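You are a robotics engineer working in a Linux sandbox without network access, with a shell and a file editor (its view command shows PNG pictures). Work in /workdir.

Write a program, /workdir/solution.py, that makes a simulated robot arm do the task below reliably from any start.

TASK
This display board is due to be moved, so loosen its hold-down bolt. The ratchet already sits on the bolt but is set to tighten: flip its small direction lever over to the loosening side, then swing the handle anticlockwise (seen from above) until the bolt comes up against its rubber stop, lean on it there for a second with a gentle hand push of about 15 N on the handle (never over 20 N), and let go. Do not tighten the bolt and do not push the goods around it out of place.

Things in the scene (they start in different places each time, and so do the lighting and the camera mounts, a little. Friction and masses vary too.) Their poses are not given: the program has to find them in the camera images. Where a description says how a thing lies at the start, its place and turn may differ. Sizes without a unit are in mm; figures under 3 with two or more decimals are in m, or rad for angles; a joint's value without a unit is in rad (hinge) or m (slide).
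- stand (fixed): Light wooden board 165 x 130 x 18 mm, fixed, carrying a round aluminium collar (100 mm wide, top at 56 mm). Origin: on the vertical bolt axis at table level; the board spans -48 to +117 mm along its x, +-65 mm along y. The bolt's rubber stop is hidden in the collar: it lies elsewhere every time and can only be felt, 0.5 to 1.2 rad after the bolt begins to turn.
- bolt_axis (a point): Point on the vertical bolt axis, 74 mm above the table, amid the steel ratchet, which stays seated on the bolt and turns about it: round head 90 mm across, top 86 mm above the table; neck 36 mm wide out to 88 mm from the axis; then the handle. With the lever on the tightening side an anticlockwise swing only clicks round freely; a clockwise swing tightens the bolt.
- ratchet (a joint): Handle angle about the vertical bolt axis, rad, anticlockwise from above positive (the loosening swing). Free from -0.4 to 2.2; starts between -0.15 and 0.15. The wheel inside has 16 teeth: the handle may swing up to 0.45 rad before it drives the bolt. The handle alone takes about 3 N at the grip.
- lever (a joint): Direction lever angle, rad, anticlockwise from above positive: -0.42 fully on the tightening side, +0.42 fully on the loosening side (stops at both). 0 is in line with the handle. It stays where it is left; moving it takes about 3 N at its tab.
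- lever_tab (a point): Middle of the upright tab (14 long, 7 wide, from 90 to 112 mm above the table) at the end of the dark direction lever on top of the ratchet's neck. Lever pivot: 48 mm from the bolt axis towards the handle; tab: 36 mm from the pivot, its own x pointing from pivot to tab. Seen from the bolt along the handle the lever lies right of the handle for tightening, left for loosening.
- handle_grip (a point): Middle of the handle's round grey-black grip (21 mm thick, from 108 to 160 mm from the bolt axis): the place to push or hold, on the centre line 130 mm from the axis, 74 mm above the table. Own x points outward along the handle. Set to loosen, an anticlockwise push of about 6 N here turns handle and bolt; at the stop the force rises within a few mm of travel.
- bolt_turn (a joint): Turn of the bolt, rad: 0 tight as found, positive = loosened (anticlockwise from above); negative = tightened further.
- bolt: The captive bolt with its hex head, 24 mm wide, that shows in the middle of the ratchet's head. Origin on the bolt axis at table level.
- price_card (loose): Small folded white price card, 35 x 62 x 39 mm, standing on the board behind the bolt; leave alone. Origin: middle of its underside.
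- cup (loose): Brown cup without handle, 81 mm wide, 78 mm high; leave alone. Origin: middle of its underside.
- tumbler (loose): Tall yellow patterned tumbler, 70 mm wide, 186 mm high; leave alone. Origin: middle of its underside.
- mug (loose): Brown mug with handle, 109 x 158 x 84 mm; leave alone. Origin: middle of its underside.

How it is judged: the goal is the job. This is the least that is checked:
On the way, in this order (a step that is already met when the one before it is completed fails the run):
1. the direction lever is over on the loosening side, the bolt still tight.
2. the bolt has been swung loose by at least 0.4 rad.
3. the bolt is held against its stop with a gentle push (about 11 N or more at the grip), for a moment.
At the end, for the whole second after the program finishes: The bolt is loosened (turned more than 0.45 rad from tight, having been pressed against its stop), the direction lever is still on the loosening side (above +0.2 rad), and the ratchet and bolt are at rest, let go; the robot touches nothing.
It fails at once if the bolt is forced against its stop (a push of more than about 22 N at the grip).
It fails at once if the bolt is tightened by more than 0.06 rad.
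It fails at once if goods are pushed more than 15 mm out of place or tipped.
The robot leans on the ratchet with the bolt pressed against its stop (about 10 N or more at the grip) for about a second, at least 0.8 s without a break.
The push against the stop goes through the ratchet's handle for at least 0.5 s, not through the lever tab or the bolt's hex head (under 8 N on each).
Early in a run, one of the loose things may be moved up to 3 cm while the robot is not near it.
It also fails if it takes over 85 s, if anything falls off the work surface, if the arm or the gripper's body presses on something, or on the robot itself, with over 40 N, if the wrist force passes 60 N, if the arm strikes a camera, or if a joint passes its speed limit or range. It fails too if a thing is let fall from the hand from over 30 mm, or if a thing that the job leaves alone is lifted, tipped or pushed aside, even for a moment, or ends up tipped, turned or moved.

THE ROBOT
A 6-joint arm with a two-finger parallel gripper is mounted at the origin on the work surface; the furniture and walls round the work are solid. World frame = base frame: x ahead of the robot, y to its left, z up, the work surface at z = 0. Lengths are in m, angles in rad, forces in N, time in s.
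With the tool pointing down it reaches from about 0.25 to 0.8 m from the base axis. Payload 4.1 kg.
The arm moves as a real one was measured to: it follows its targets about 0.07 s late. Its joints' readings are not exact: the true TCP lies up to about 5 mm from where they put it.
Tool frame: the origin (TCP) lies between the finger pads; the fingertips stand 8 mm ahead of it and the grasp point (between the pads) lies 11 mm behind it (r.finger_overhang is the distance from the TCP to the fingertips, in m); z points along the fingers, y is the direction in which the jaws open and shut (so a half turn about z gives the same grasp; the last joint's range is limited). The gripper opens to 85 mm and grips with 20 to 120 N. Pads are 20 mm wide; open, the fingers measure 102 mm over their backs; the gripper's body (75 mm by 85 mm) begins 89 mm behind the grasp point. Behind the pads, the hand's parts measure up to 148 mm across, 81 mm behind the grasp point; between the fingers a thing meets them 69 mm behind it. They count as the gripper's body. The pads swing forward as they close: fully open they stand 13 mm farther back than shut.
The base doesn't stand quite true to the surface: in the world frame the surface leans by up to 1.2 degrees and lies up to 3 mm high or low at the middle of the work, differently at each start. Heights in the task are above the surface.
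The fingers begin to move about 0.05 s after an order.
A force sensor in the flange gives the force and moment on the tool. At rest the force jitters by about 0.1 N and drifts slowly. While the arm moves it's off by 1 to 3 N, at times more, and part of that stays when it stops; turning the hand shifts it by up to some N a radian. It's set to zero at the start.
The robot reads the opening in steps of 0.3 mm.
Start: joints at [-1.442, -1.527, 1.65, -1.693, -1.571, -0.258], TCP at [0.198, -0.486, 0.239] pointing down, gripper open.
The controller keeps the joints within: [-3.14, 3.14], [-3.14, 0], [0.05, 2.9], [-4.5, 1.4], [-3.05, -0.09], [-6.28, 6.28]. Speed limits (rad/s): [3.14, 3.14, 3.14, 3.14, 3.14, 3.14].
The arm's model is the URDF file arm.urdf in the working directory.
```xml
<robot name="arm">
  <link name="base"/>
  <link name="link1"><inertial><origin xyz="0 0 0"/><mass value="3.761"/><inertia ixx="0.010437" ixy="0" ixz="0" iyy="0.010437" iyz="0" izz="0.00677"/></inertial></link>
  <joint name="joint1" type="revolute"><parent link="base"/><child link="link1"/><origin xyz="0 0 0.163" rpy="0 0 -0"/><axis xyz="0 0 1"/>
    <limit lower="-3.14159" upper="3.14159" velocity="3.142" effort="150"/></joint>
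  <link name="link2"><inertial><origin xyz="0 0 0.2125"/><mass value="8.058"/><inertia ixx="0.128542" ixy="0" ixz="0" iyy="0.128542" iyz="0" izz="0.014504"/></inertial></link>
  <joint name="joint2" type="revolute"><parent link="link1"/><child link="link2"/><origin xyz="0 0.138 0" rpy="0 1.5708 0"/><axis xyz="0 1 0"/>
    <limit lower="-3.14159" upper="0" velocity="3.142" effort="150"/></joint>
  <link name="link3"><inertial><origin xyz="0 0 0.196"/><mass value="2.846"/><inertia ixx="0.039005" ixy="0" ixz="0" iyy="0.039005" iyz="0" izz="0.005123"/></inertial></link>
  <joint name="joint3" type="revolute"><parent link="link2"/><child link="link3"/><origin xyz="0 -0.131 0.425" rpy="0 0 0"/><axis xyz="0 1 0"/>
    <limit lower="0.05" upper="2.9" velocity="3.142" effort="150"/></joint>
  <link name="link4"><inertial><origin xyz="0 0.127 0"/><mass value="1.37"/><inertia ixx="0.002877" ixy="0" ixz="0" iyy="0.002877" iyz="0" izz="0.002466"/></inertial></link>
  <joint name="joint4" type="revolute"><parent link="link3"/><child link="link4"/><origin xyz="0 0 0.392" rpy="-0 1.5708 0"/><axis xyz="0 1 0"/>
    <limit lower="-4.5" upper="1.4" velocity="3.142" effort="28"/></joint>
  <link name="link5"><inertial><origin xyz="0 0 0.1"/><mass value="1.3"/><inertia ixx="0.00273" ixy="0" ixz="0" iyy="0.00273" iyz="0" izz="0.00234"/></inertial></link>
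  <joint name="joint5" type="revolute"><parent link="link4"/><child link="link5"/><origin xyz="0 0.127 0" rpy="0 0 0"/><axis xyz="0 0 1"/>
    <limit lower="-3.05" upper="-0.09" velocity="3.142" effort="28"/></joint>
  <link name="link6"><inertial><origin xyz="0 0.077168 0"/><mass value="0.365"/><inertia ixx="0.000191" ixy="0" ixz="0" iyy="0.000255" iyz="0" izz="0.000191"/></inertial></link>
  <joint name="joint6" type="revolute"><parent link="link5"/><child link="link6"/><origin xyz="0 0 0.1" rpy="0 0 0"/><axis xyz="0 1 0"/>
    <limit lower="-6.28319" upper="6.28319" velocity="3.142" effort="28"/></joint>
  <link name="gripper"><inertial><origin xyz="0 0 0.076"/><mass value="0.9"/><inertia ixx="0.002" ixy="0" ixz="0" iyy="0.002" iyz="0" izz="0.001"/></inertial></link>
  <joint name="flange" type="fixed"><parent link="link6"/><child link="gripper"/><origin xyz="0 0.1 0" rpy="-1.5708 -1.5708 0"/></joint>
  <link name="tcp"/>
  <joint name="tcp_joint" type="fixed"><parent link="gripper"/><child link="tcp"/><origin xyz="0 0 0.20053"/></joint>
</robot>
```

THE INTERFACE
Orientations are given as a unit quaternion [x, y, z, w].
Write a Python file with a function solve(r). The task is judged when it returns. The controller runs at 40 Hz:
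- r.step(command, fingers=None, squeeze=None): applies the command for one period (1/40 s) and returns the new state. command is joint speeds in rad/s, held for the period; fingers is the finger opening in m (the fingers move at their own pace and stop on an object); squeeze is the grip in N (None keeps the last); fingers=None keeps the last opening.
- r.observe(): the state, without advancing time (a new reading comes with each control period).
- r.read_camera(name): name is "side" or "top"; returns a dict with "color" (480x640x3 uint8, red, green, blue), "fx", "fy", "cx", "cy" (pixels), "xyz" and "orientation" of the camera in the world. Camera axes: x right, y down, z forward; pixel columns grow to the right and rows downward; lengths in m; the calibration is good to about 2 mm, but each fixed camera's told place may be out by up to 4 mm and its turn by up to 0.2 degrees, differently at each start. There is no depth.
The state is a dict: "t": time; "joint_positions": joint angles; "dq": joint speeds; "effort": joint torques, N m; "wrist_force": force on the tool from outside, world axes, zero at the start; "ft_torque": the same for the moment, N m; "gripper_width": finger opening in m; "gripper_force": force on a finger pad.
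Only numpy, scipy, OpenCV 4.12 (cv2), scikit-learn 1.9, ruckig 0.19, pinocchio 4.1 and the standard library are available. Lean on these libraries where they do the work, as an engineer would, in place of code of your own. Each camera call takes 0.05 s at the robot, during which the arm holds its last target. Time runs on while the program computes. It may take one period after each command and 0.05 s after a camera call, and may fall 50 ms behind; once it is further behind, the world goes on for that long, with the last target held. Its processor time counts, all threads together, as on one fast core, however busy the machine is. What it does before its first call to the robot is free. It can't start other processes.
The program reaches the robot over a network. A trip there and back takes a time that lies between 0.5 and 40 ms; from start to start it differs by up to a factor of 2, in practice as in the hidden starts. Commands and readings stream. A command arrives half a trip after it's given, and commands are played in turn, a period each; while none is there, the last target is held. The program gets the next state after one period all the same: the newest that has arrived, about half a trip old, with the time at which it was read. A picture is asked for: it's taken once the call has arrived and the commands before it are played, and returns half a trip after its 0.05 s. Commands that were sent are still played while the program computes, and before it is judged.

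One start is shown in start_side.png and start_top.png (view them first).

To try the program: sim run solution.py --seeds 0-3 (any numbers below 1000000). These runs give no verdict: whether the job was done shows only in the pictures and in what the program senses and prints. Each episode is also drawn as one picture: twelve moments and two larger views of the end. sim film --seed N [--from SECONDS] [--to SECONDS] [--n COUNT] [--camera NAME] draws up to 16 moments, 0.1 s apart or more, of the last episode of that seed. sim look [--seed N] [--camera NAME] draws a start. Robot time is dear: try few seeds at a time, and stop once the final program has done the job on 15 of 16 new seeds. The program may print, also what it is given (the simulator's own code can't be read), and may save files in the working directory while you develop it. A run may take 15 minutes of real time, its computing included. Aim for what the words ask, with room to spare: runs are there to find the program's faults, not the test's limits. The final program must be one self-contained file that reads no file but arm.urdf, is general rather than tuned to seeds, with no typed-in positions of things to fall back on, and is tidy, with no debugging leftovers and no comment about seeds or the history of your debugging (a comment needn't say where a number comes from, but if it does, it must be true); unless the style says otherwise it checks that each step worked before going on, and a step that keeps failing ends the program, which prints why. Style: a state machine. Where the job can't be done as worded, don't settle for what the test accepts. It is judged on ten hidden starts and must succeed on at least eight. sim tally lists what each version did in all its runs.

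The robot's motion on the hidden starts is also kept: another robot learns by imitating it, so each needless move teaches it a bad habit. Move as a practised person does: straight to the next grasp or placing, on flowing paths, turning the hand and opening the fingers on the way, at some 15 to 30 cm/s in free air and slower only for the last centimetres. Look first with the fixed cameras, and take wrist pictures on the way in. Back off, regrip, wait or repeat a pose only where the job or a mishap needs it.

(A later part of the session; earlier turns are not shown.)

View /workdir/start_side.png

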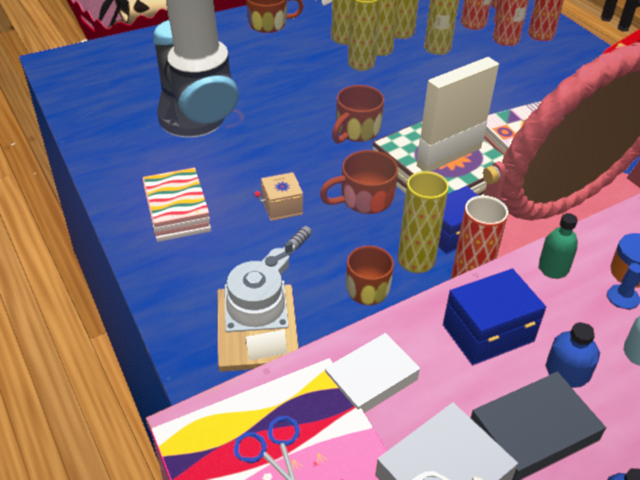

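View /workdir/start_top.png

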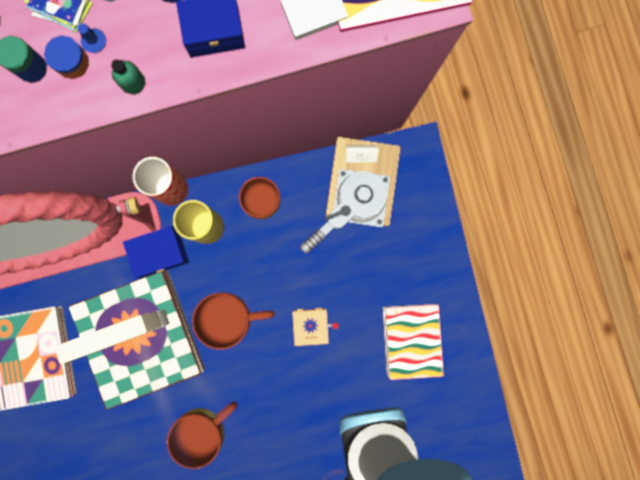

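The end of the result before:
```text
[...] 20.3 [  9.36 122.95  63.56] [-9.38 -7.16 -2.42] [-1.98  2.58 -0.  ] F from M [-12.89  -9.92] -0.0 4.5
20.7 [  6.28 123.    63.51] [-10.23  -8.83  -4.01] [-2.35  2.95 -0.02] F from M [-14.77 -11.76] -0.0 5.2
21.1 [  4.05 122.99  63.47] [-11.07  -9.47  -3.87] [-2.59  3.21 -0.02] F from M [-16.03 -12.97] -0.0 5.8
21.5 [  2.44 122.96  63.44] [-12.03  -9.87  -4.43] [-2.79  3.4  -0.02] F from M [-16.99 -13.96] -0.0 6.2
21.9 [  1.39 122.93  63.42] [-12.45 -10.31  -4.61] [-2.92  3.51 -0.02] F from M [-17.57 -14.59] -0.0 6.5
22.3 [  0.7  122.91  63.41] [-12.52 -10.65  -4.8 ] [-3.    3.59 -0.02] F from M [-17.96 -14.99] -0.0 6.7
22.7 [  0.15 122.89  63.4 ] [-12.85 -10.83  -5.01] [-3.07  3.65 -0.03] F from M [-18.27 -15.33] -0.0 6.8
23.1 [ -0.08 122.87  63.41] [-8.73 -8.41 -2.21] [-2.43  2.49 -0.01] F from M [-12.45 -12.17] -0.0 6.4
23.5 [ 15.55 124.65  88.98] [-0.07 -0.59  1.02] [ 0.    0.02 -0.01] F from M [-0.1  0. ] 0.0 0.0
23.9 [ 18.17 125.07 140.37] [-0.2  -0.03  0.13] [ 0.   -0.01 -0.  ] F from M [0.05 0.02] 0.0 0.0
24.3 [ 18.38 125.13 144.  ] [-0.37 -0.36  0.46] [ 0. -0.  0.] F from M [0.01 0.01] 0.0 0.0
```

```bash
cd /workdir; for t in 15.5 17.5 19.0 22.5; do sim film --seed 1 --from $t --to $t --n 1 --camera side; cp $(ls -t pics/part_1* | head -1) pics/s_$t.png; done; python - <<'E'
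import cv2,numpy as np
T=[]
for t in ('15.5','17.5','19.0','22.5'):
    im=cv2.imread(f'pics/s_{t}.png');print(im.shape);h,w=im.shape[:2]
    T.append(cv2.resize(im[int(.3*h):int(.7*h),int(.3*w):int(.6*w)],(800,800),interpolation=cv2.INTER_CUBIC))
cv2.imwrite('pics/c.png',(255*(np.vstack([np.hstack(T[:2]),np.hstack(T[2:])])/255)**.6).astype(np.uint8))
E
```

View /workdir/pics/c.png

```text
picture: /workdir/pics/part_1_1.png
picture: /workdir/pics/part_2_1.png
picture: /workdir/pics/part_3_1.png
picture: /workdir/pics/part_4_1.png
(450, 1200, 3)
(450, 1200, 3)
(450, 1200, 3)
(450, 1200, 3)
```

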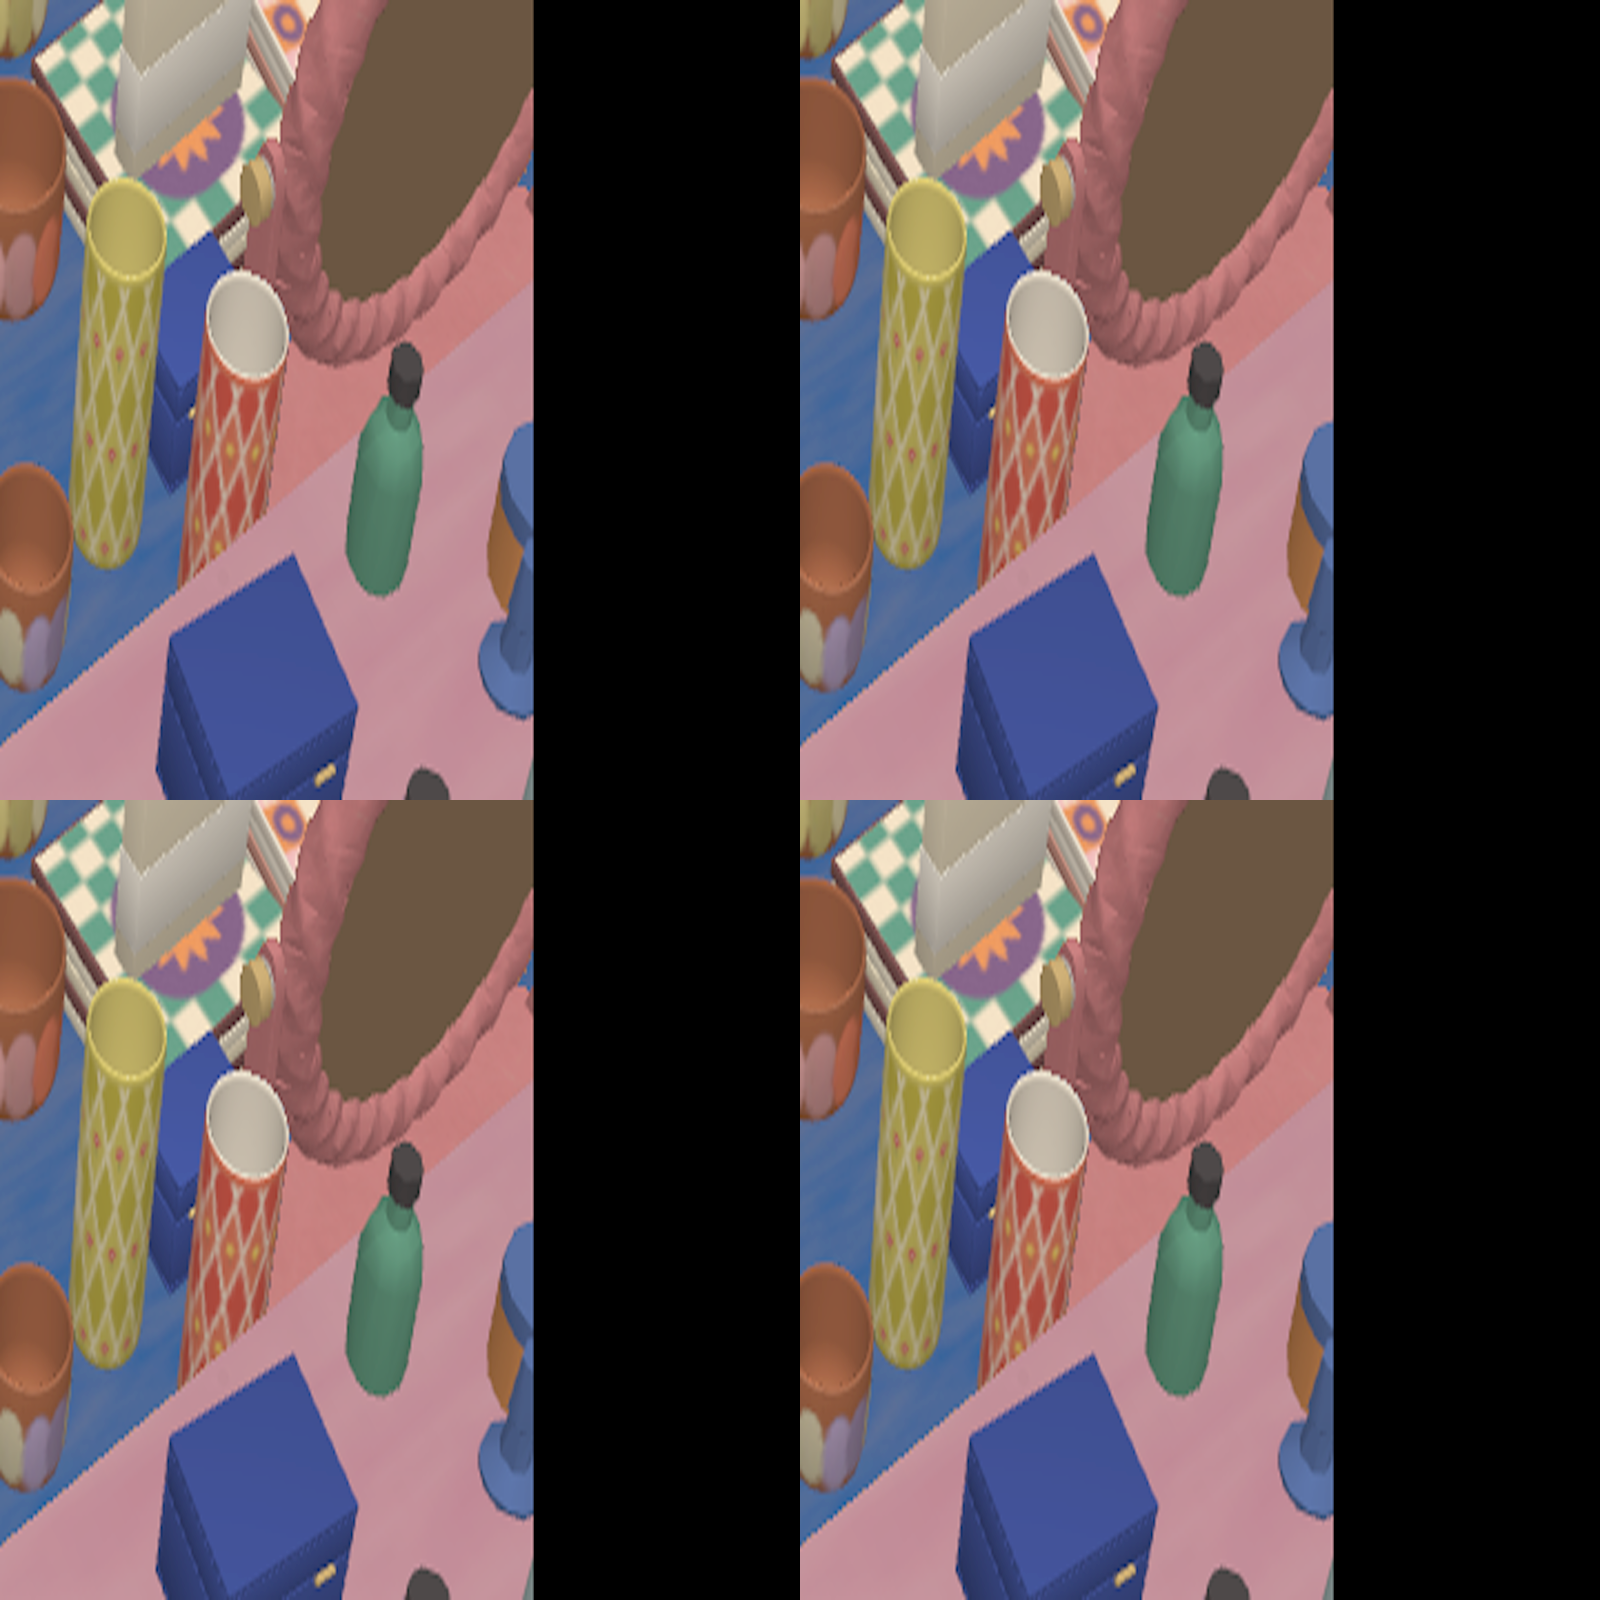

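```bash
cd /workdir; python - <<'E'
import cv2,numpy as np
T=[]
for t in ('15.5','17.5','19.0','22.5'):
    im=cv2.imread(f'pics/s_{t}.png')
    T.append(cv2.resize(im[140:290,170:320],(750,750),interpolation=cv2.INTER_CUBIC))
cv2.imwrite('pics/c.png',(255*(np.vstack([np.hstack(T[:2]),np.hstack(T[2:])])/255)**.6).astype(np.uint8))
E
```

View /workdir/pics/c.png

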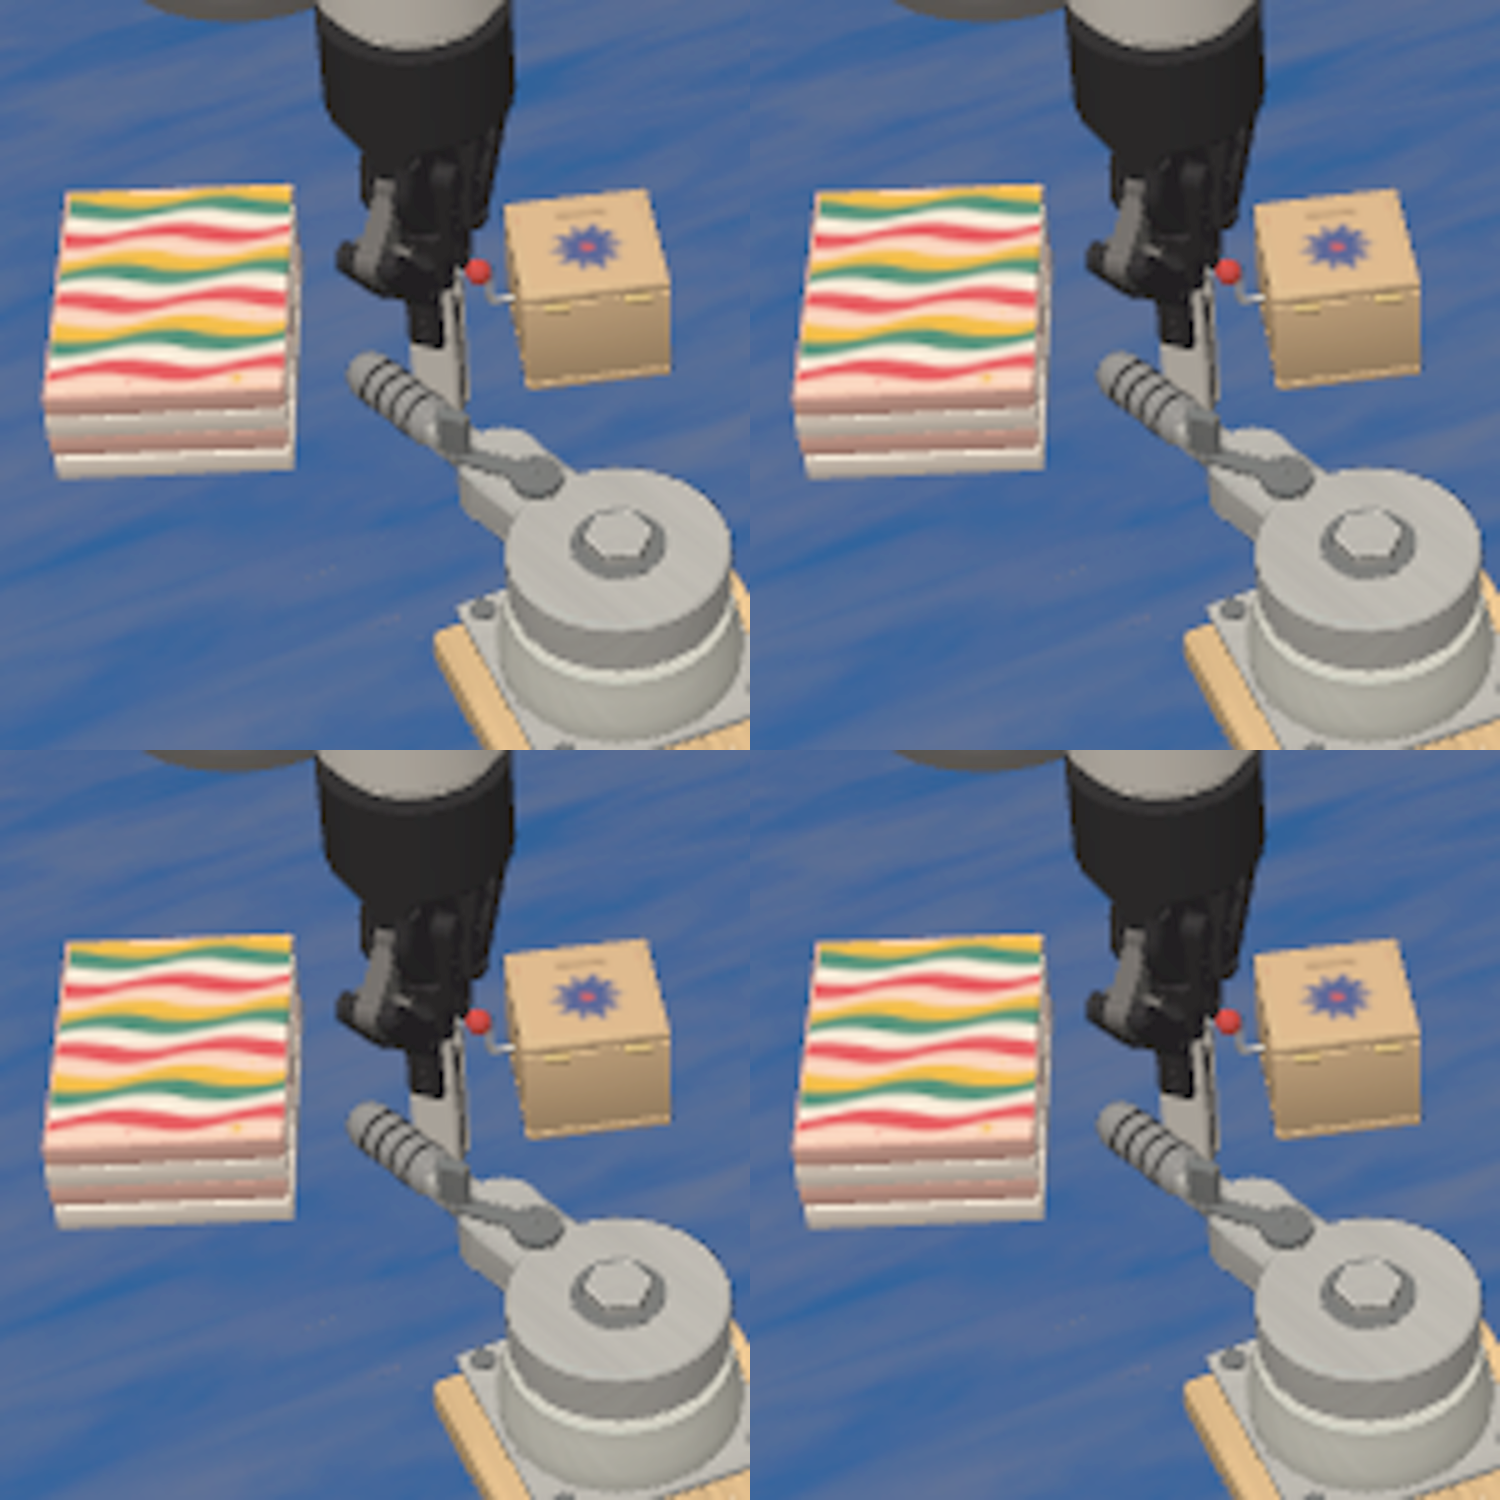

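```bash
cd /workdir; python - <<'E'
import cv2,numpy as np
T=[]
for t in (1,2,3,4):
    im=cv2.imread(f'pics/part_{t}_1.png')
    T.append(cv2.resize(im[150:280,180:310],(700,700),interpolation=cv2.INTER_CUBIC))
cv2.imwrite('pics/c.png',(255*(np.vstack([np.hstack(T[:2]),np.hstack(T[2:])])/255)**.6).astype(np.uint8))
E
```

View /workdir/pics/c.png

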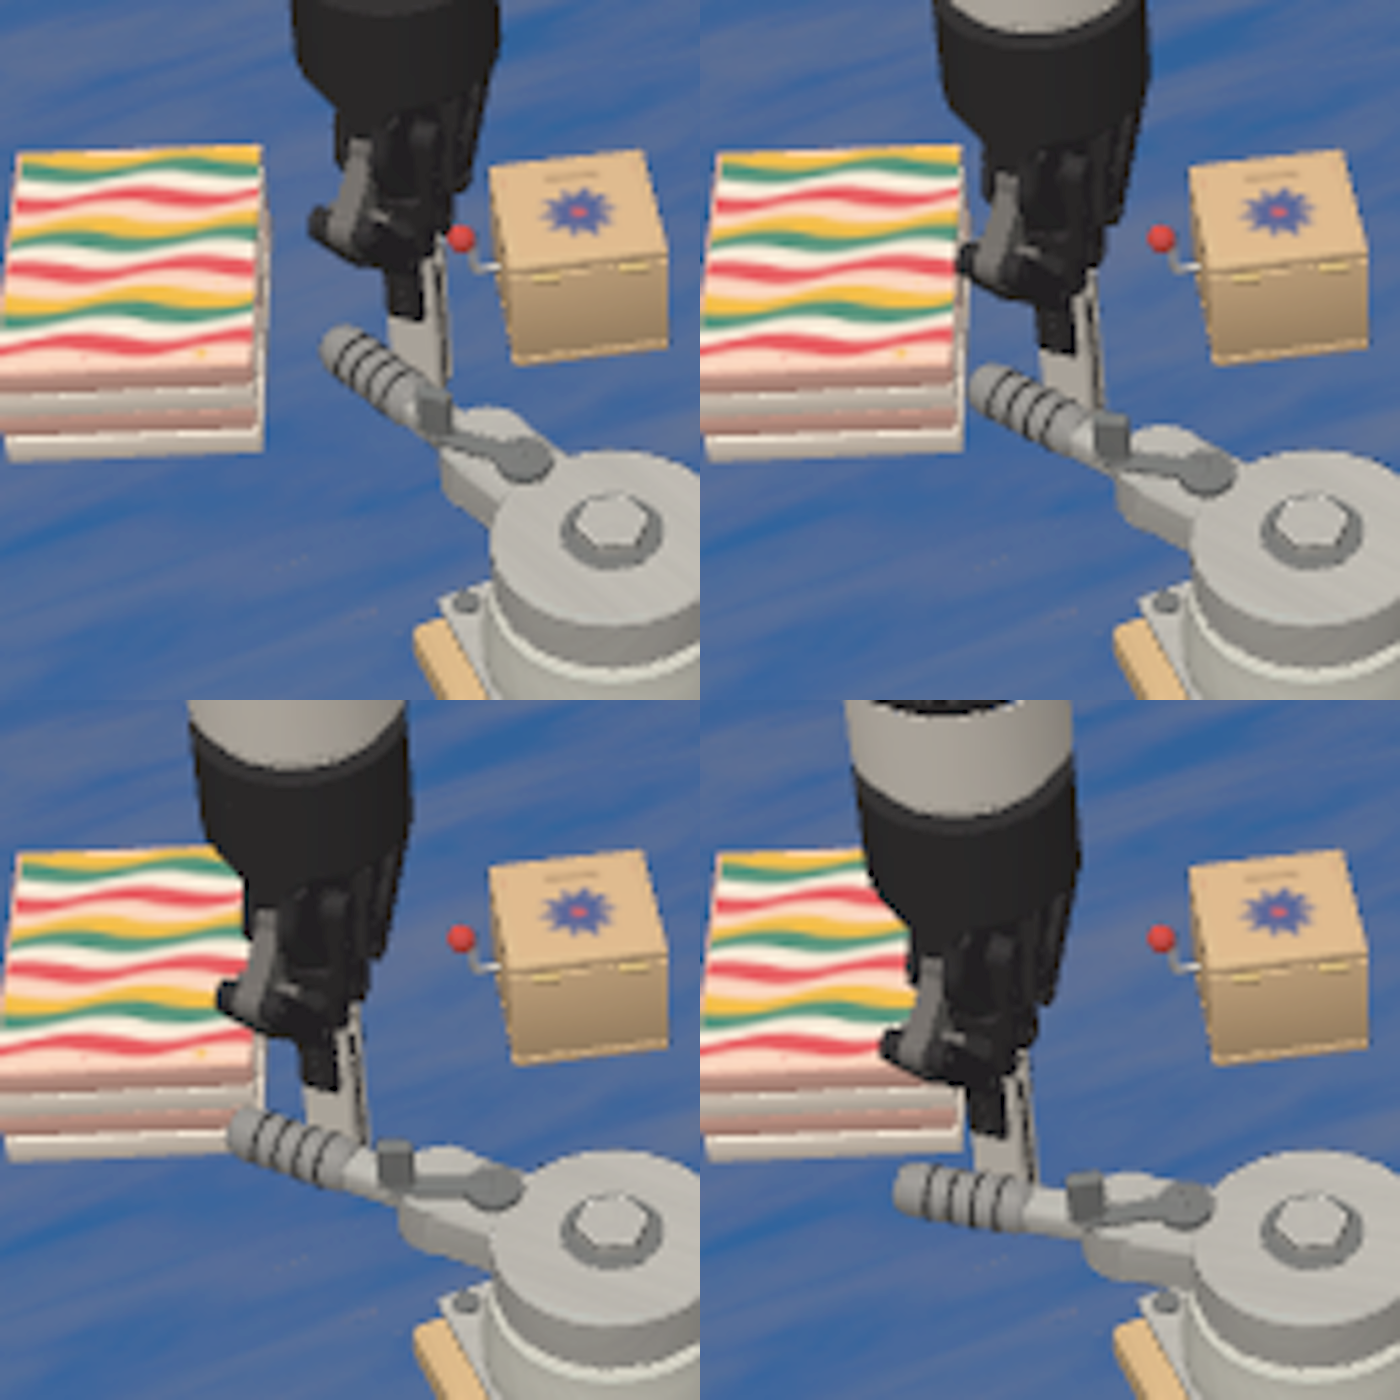

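```bash
cd /workdir; cat > dev/track.py <<'E'
import sys;sys.path.insert(0,'dev')
from plot import *
import subprocess
seed,f=sys.argv[1],sorted(glob.glob('data/r_*.pkl'))[int(sys.argv[2])]
t0,t1,N=float(sys.argv[3]),float(sys.argv[4]),int(sys.argv[5])
log,pics,marks,R,t,P,Pc,Fo=load(f);c=dict(pics[1][2])
S=find_ratchet(Picture(pics[0][2]),Picture(c))[1]
ts=np.linspace(t0,t1,4*N)
for b in range(N):
    o=subprocess.run(f'sim film --seed {seed} --from {ts[4*b]} --to {ts[4*b+3]} --n 4 --camera side',shell=True,capture_output=True,text=True).stdout.split()[-1]
    im=cv2.imread(o)[...,::-1]
    for k in range(4):
        tt=ts[4*b+k];c['color']=cv2.resize(np.ascontiguousarray(im[450*(k//2):450*(k//2+1),600*(k%2):600*(k%2+1)]),(640,480));p=Picture(c)
        if b==0 and k==0:
            sh=np.arange(-.03,.03,.002);S=replace(S,angle=R.angle+float(sys.argv[6]));S=best_of(p,[replace(S,origin=S.origin+[x,y,0]) for x in sh for y in sh]);S=refine(p,S)[0]
        i=min(np.searchsorted(t,tt),len(t)-1);d=P[i]-R.origin;ah=np.arctan2(d[1],d[0])%(2*np.pi)
        s=best_of(p,[replace(S,angle=a) for a in ah+np.arange(-.2,.4,.005)])
        print('%.1f hand %.3f handle %.3f diff %.3f gf %.1f'%(tt,ah-R.angle,s.angle-R.angle,s.angle-ah,2*log[i][1]['gripper_force']))
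E
python dev/track.py 0 0 6.8 21.8 7 0.07; python dev/track.py 1 1 7.2 24.2 7 0.08
```

```text
DBG 52.82263946533203 71.6342544555664 [-0.0028  0.0032  0.    ] 0.014681006972266708
DBG 52.82263946533203 71.6342544555664 [-0.0028  0.0032  0.    ] 0.014681006972266708
6.8 hand -0.201 handle 0.134 diff 0.335 gf 0.0
7.4 hand -0.050 handle 0.135 diff 0.185 gf 5.1
7.9 hand 0.104 handle 0.134 diff 0.030 gf 6.0
8.5 hand 0.241 handle 0.131 diff -0.110 gf 5.9
9.0 hand 0.306 handle 0.126 diff -0.180 gf 4.2
9.6 hand 0.371 handle 0.191 diff -0.180 gf 3.4
10.1 hand 0.436 handle 0.336 diff -0.100 gf 2.6
10.7 hand 0.502 handle 0.507 diff 0.005 gf 1.6
11.2 hand 0.567 handle 0.457 diff -0.110 gf 5.5
11.8 hand 0.625 handle 0.780 diff 0.155 gf 6.2
12.4 hand 0.683 handle 0.898 diff 0.215 gf 5.6
12.9 hand 0.737 handle 0.782 diff 0.045 gf 6.0
13.5 hand 0.794 handle 0.779 diff -0.015 gf 6.2
14.0 hand 0.850 handle 0.840 diff -0.010 gf 6.0
14.6 hand 0.905 handle 0.910 diff 0.005 gf 6.2
15.1 hand 0.961 handle 0.966 diff 0.005 gf 6.2
15.7 hand 1.016 handle 0.896 diff -0.120 gf 6.3
16.2 hand 1.075 handle 0.920 diff -0.155 gf 6.2
16.8 hand 1.125 handle 1.025 diff -0.100 gf 7.9
17.4 hand 1.163 handle 0.963 diff -0.200 gf 9.3
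17.9 hand 1.192 handle 0.992 diff -0.200 gf 10.9
18.5 hand 1.213 handle 1.378 diff 0.165 gf 11.4
19.0 hand 1.230 handle 1.395 diff 0.165 gf 12.2
19.6 hand 1.242 handle 1.402 diff 0.160 gf 12.8
20.1 hand 1.251 handle 1.126 diff -0.125 gf 13.1
20.7 hand 1.253 handle 1.123 diff -0.130 gf 8.8
21.2 hand 1.118 handle 1.518 diff 0.400 gf 0.0
21.8 hand 1.115 handle 0.915 diff -0.200 gf 0.0
DBG 49.9552116394043 67.9945297241211 [ 0.0063 -0.005   0.    ] 0.008357839278098744
DBG 49.9552116394043 67.9945297241211 [ 0.0063 -0.005   0.    ] 0.008357839278098744
7.2 hand -0.215 handle 0.155 diff 0.370 gf 0.0
7.8 hand -0.042 handle 0.153 diff 0.195 gf 2.8
8.5 hand 0.140 handle 0.485 diff 0.345 gf 5.6
9.1 hand 0.263 handle 0.478 diff 0.215 gf 5.5
9.7 hand 0.332 handle 0.482 diff 0.150 gf 5.5
10.3 hand 0.403 handle 0.483 diff 0.080 gf 5.5
11.0 hand 0.472 handle 0.547 diff 0.075 gf 5.6
11.6 hand 0.542 handle 0.632 diff 0.090 gf 5.7
12.2 hand 0.615 handle 0.415 diff -0.200 gf 5.8
12.9 hand 0.682 handle 1.077 diff 0.395 gf 5.9
13.5 hand 0.749 handle 0.769 diff 0.020 gf 5.9
14.1 hand 0.816 handle 0.906 diff 0.090 gf 6.0
14.8 hand 0.880 handle 1.090 diff 0.210 gf 6.1
15.4 hand 0.948 handle 1.198 diff 0.250 gf 6.1
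16.0 hand 1.012 handle 1.412 diff 0.400 gf 6.6
16.6 hand 1.071 handle 1.291 diff 0.220 gf 6.9
17.3 hand 1.134 handle 1.529 diff 0.395 gf 5.4
17.9 hand 1.209 handle 1.529 diff 0.320 gf 3.3
18.5 hand 1.294 handle 1.524 diff 0.230 gf 2.7
19.2 hand 1.375 handle 1.605 diff 0.230 gf 1.9
19.8 hand 1.453 handle 1.338 diff -0.115 gf 6.1
20.4 hand 1.505 handle 1.720 diff 0.215 gf 9.6
21.1 hand 1.537 handle 1.722 diff 0.185 gf 11.5
21.7 hand 1.555 handle 1.725 diff 0.170 gf 12.7
22.3 hand 1.566 handle 1.916 diff 0.350 gf 13.4
22.9 hand 1.572 handle 1.917 diff 0.345 gf 13.7
23.6 hand 1.434 handle 1.529 diff 0.095 gf 0.0
24.2 hand 1.425 handle 1.290 diff -0.135 gf 0.0
```

```bash
cd /workdir; python - <<'E'
s=open('solution.py').read()
s=s.replace("""        arm.step(at(a)+off)
""","""        Q=pin.exp3(UP*(a-a0));arm.step(R.origin+Q@(p0-R.origin),Q@rot)
        n+=1
        if n%20==0: r.read_camera('side')
""").replace("; held=0","; held=0;n=0;a0=a;p0=arm.target").replace("0.135,vh","0.13,vh").replace("0.14,vh","0.126,vh")
open('dev/t.py','w').write(s+open('dev/wrap.py').read())
E
sim run dev/t.py --seeds 0-1 | grep -v DBG; cat > dev/track.py <<'E'
import sys;sys.path.insert(0,'dev')
from plot import *
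np.set_printoptions(precision=2,suppress=True,linewidth=200)
for f in sorted(glob.glob('data/r_*.pkl'))[-int(sys.argv[1]):]:
    log,pics,marks,R,t,P,Pc,Fo=load(f);M=-np.array([s['ft_torque'] for c,s in log])
    S=find_ratchet(Picture(pics[0][2]),Picture(pics[1][2]))[1]
    i=dict(marks)['swing'];F0=Fo[i-4:i].mean(0);M0=M[i-4:i].mean(0)
    for n,i,c in pics[2:]:
        p=Picture(c);i=min(i,len(t)-1);d=Pc[i-1]-R.origin;ah=np.arctan2(d[1],d[0])%(2*np.pi)
        s=best_of(p,[replace(S,angle=a) for a in ah+np.arange(-.2,.4,.005)])
        B=np.array([s.outward,s.forward,UP]);m=B@(M[i-3:i].mean(0)-M0)
        print('%.1f hand %.3f handle %.3f diff %.3f gf %.1f'%(t[i],ah-R.angle,s.angle-R.angle,s.angle-ah,2*log[i-1][1]['gripper_force']),B@(Fo[i-3:i].mean(0)-F0),np.array([-m[1],m[0]])/.29,read_lever(p,s))
    print('end',Fo[-4:].mean(0)-F0,(M[-4:].mean(0)-M0)/.29)
E
python dev/track.py 2 | grep -v DBG
```

```text
seed 0: ran (26.97 s)
  peaks (forces smoothed over 0.04 s; joint_speed as a share of its limit): {'wrist_N': 8.93, 'joint_speed': 0.43}
  printed:
    Ratchet(origin=array([ 0.55473733, -0.06431627,  0.00093221]), angle=np.float64(2.5680502538905348))
    handle moved 0.06999999999999984 0.4
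    swing 1.2733478313747568
    handle moved 1.183347831374757 0.5249999999999999
    data/r_1799218014026.pkl
seed 1: ran (29.17 s)
  peaks (forces smoothed over 0.04 s; joint_speed as a share of its limit): {'wrist_N': 20.25, 'joint_speed': 0.41}
  printed:
    Ratchet(origin=array([ 0.56632787,  0.07789951, -0.00189266]), angle=np.float64(2.578174310153101))
    handle moved 0.08000000000000007 0.375
    swing 1.8676424084638503
    handle moved 1.5676424084638505 0.35
    data/r_1799218018154.pkl
seed 0 drawn, picture: /workdir/pics/film_16_0.png
seed 1 drawn, picture: /workdir/pics/film_16_1.png
2 run
6.4 hand -0.260 handle 0.070 diff 0.330 gf 0.0 [-0.09 -0.06 -0.11] [-0.   -0.01] 0.4
7.2 hand -0.108 handle 0.072 diff 0.180 gf 0.0 [-0.67  0.11 -0.52] [-0.09  0.02] 0.4
7.7 hand 0.043 handle 0.183 diff 0.140 gf 5.6 [0.84 6.51 2.63] [2.02 5.84] 0.4
8.3 hand 0.195 handle 0.325 diff 0.130 gf 6.0 [0.94 7.34 3.87] [3.2 6.4] 0.42500000000000004
8.8 hand 0.272 handle 0.417 diff 0.145 gf 5.7 [1.69 7.69 4.24] [3.41 6.17] 0.4
9.4 hand 0.318 handle 0.488 diff 0.170 gf 5.6 [1.2  7.75 3.95] [3.38 5.98] 0.32499999999999996
10.0 hand 0.363 handle 0.523 diff 0.160 gf 5.6 [0.73 7.73 4.2 ] [3.29 6.01] 0.35
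10.6 hand 0.405 handle 0.560 diff 0.155 gf 5.6 [0.59 8.37 4.57] [3.09 6.1 ] 0.35
11.1 hand 0.447 handle 0.597 diff 0.150 gf 5.6 [0.49 8.19 4.7 ] [2.85 6.11] 0.35
11.7 hand 0.487 handle 0.637 diff 0.150 gf 5.6 [0.04 8.77 4.58] [2.7  6.18] 0.35
12.2 hand 0.526 handle 0.671 diff 0.145 gf 5.6 [-0.19  8.83  4.74] [2.46 6.2 ] 0.375
12.8 hand 0.561 handle 0.701 diff 0.140 gf 5.6 [-0.64  8.99  4.77] [2.18 6.26] 0.375
13.4 hand 0.597 handle 0.717 diff 0.120 gf 5.6 [-1.46  9.02  5.08] [1.73 6.26] 0.44999999999999996
13.9 hand 0.631 handle 0.741 diff 0.110 gf 5.6 [-1.97  9.35  4.66] [1.44 6.36] 0.4750000000000001
14.5 hand 0.663 handle 0.813 diff 0.150 gf 6.2 [-1.52  9.7   4.8 ] [1.4  6.79] 0.35
15.1 hand 0.690 handle 0.795 diff 0.105 gf 6.8 [-2.44 10.81  4.62] [0.77 7.58] 0.4750000000000001
15.7 hand 0.713 handle 0.813 diff 0.100 gf 7.1 [-3.03 10.93  4.77] [0.41 7.9 ] 0.4750000000000001
16.2 hand 0.733 handle 0.833 diff 0.100 gf 7.3 [-2.8  11.87  4.58] [0.16 8.19] 0.5
16.8 hand 0.756 handle 0.851 diff 0.095 gf 5.8 [-3.58 10.53  5.25] [-0.24  6.43] 0.5
17.4 hand 0.787 handle 0.937 diff 0.150 gf 5.5 [-3.41  9.95  4.7 ] [-0.43  6.19] 0.35
17.9 hand 0.817 handle 0.972 diff 0.155 gf 4.8 [-3.87 10.1   3.54] [-1.05  5.6 ] 0.32499999999999996
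18.5 hand 0.853 handle 0.968 diff 0.115 gf 3.6 [-4.94  8.23  2.89] [-1.72  4.37] 0.44999999999999996
19.0 hand 0.890 handle 1.000 diff 0.110 gf 2.8 [-4.7   7.95  2.51] [-1.98  3.81] 0.4750000000000001
19.6 hand 0.932 handle 1.042 diff 0.110 gf 2.2 [-4.96  7.56  1.09] [-2.    2.91] 0.4750000000000001
20.2 hand 0.976 handle 1.081 diff 0.105 gf 1.6 [-4.71  7.51  0.9 ] [-1.85  2.38] 0.4750000000000001
20.7 hand 1.021 handle 1.121 diff 0.100 gf 2.4 [-4.69  7.97  0.47] [-2.02  3.02] 0.5
21.3 hand 1.054 handle 1.149 diff 0.095 gf 4.2 [-5.57  9.99 -1.05] [-2.78  4.85] 0.5
21.9 hand 1.074 handle 1.174 diff 0.100 gf 5.4 [-5.62 11.78 -1.04] [-3.19  6.09] 0.5
22.4 hand 1.089 handle 1.184 diff 0.095 gf 6.2 [-6.29 12.73 -1.53] [-3.62  6.95] 0.5
23.0 hand 1.100 handle 1.195 diff 0.095 gf 6.8 [-6.2  13.32 -2.07] [-3.83  7.56] 0.5249999999999999
23.6 hand 1.106 handle 1.201 diff 0.095 gf 7.2 [-6.82 13.69 -2.34] [-4.03  7.97] 0.5
24.1 hand 1.112 handle 1.202 diff 0.090 gf 7.5 [-7.14 13.88 -1.92] [-4.2   8.21] 0.5249999999999999
25.6 hand 0.965 handle 1.180 diff 0.215 gf 0.0 [-3.62  6.3   0.14] [-0.46  0.72] 0.5249999999999999
end [ 6.55 -3.13  0.05] [-0.33 -0.79 -0.01]
6.8 hand -0.260 handle 0.080 diff 0.340 gf 0.0 [ 0.07 -0.08 -0.17] [ 0.02 -0.02] 0.375
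7.6 hand -0.108 handle 0.082 diff 0.190 gf 0.0 [ 0.42 -0.29 -0.44] [ 0.01 -0.  ] 0.375
8.2 hand 0.043 handle 0.188 diff 0.145 gf 3.0 [1.52 3.52 0.61] [1.65 2.99] 0.4
8.7 hand 0.195 handle 0.320 diff 0.125 gf 5.6 [4.24 6.   1.23] [3.34 5.78] 0.4
9.3 hand 0.282 handle 0.447 diff 0.165 gf 5.5 [ 5.79  5.41 -0.92] [4.05 5.43] 0.30000000000000004
9.9 hand 0.339 handle 0.499 diff 0.160 gf 5.5 [ 5.66  5.33 -1.41] [4.11 5.4 ] 0.30000000000000004
10.4 hand 0.398 handle 0.548 diff 0.150 gf 5.5 [ 6.62  5.11 -1.63] [4.06 5.43] 0.32499999999999996
11.0 hand 0.456 handle 0.606 diff 0.150 gf 5.5 [ 6.27  5.74 -2.34] [3.95 5.42] 0.30000000000000004
11.6 hand 0.514 handle 0.659 diff 0.145 gf 5.5 [ 6.38  5.04 -2.39] [3.72 5.43] 0.32499999999999996
12.1 hand 0.574 handle 0.709 diff 0.135 gf 5.5 [ 6.33  4.7  -3.25] [3.32 5.45] 0.35
12.7 hand 0.633 handle 0.768 diff 0.135 gf 5.6 [ 5.78  5.58 -4.39] [2.88 5.47] 0.35
13.3 hand 0.692 handle 0.817 diff 0.125 gf 5.6 [ 5.28  5.67 -4.82] [2.26 5.5 ] 0.375
13.8 hand 0.751 handle 0.871 diff 0.120 gf 5.7 [ 4.94  5.43 -4.46] [1.66 5.55] 0.375
14.4 hand 0.811 handle 0.931 diff 0.120 gf 5.7 [ 4.27  5.4  -5.28] [0.97 5.59] 0.375
14.9 hand 0.870 handle 0.985 diff 0.115 gf 5.8 [ 3.9   5.26 -5.11] [0.21 5.65] 0.375
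15.5 hand 0.930 handle 1.045 diff 0.115 gf 5.8 [ 3.32  4.61 -5.37] [-0.59  5.66] 0.375
16.1 hand 0.990 handle 1.105 diff 0.115 gf 5.9 [ 2.25  4.77 -5.26] [-1.39  5.72] 0.375
16.6 hand 1.050 handle 1.165 diff 0.115 gf 6.0 [ 1.51  5.17 -4.55] [-2.27  5.84] 0.375
17.2 hand 1.109 handle 1.224 diff 0.115 gf 6.0 [ 1.1   5.16 -4.26] [-3.09  5.92] 0.35
17.8 hand 1.170 handle 1.285 diff 0.115 gf 5.5 [ 0.3   4.58 -3.  ] [-3.68  5.51] 0.375
18.3 hand 1.230 handle 1.335 diff 0.105 gf 4.7 [ 0.35  2.95 -2.04] [-3.94  4.67] 0.4
18.9 hand 1.291 handle 1.401 diff 0.110 gf 3.9 [0.78 2.44 0.02] [-3.64  3.91] 0.375
19.5 hand 1.352 handle 1.467 diff 0.115 gf 1.3 [ 3.85 -0.82  0.81] [-0.74  1.39] 0.42500000000000004
20.0 hand 1.412 handle 1.522 diff 0.110 gf 4.3 [2.31 2.29 0.01] [-2.21  4.2 ] 0.375
20.6 hand 1.473 handle 1.583 diff 0.110 gf 7.2 [ 0.74  4.55 -1.18] [-3.89  6.93] 0.375
21.2 hand 1.527 handle 1.642 diff 0.115 gf 9.6 [-0.94  7.11 -3.09] [-5.33  9.52] 0.35
21.7 hand 1.569 handle 1.679 diff 0.110 gf 11.6 [-2.05  8.98 -3.72] [-6.63 11.46] 0.375
22.3 hand 1.602 handle 1.707 diff 0.105 gf 12.6 [-2.61  9.99 -3.6 ] [-7.68 12.64] 0.4
22.9 hand 1.628 handle 1.738 diff 0.110 gf 13.7 [-3.51 10.57 -3.22] [-8.38 13.51] 0.375
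23.4 hand 1.647 handle 1.752 diff 0.105 gf 14.6 [-4.   11.92 -4.14] [-8.92 14.54] 0.4
24.0 hand 1.663 handle 1.768 diff 0.105 gf 15.5 [-4.36 12.36 -3.9 ] [-9.32 15.4 ] 0.4
24.6 hand 1.675 handle 1.785 diff 0.110 gf 16.2 [-4.46 12.99 -4.42] [-9.48 15.62] 0.375
25.1 hand 1.686 handle 1.791 diff 0.105 gf 16.1 [-4.76 13.2  -4.53] [-9.82 16.43] 0.375
25.7 hand 1.697 handle 1.807 diff 0.110 gf 16.2 [-4.73 13.42 -4.67] [-9.96 16.45] 0.375
26.3 hand 1.705 handle 1.810 diff 0.105 gf 16.9 [-5.4  14.09 -4.33] [-10.33  17.05] 0.4
27.8 hand 1.560 handle 1.565 diff 0.005 gf 0.0 [ 5.58 -1.58  0.51] [ 0.09 -0.02] 0.35
end [-4.36 -3.85  0.58] [-0.06  0.08 -0.35]
```

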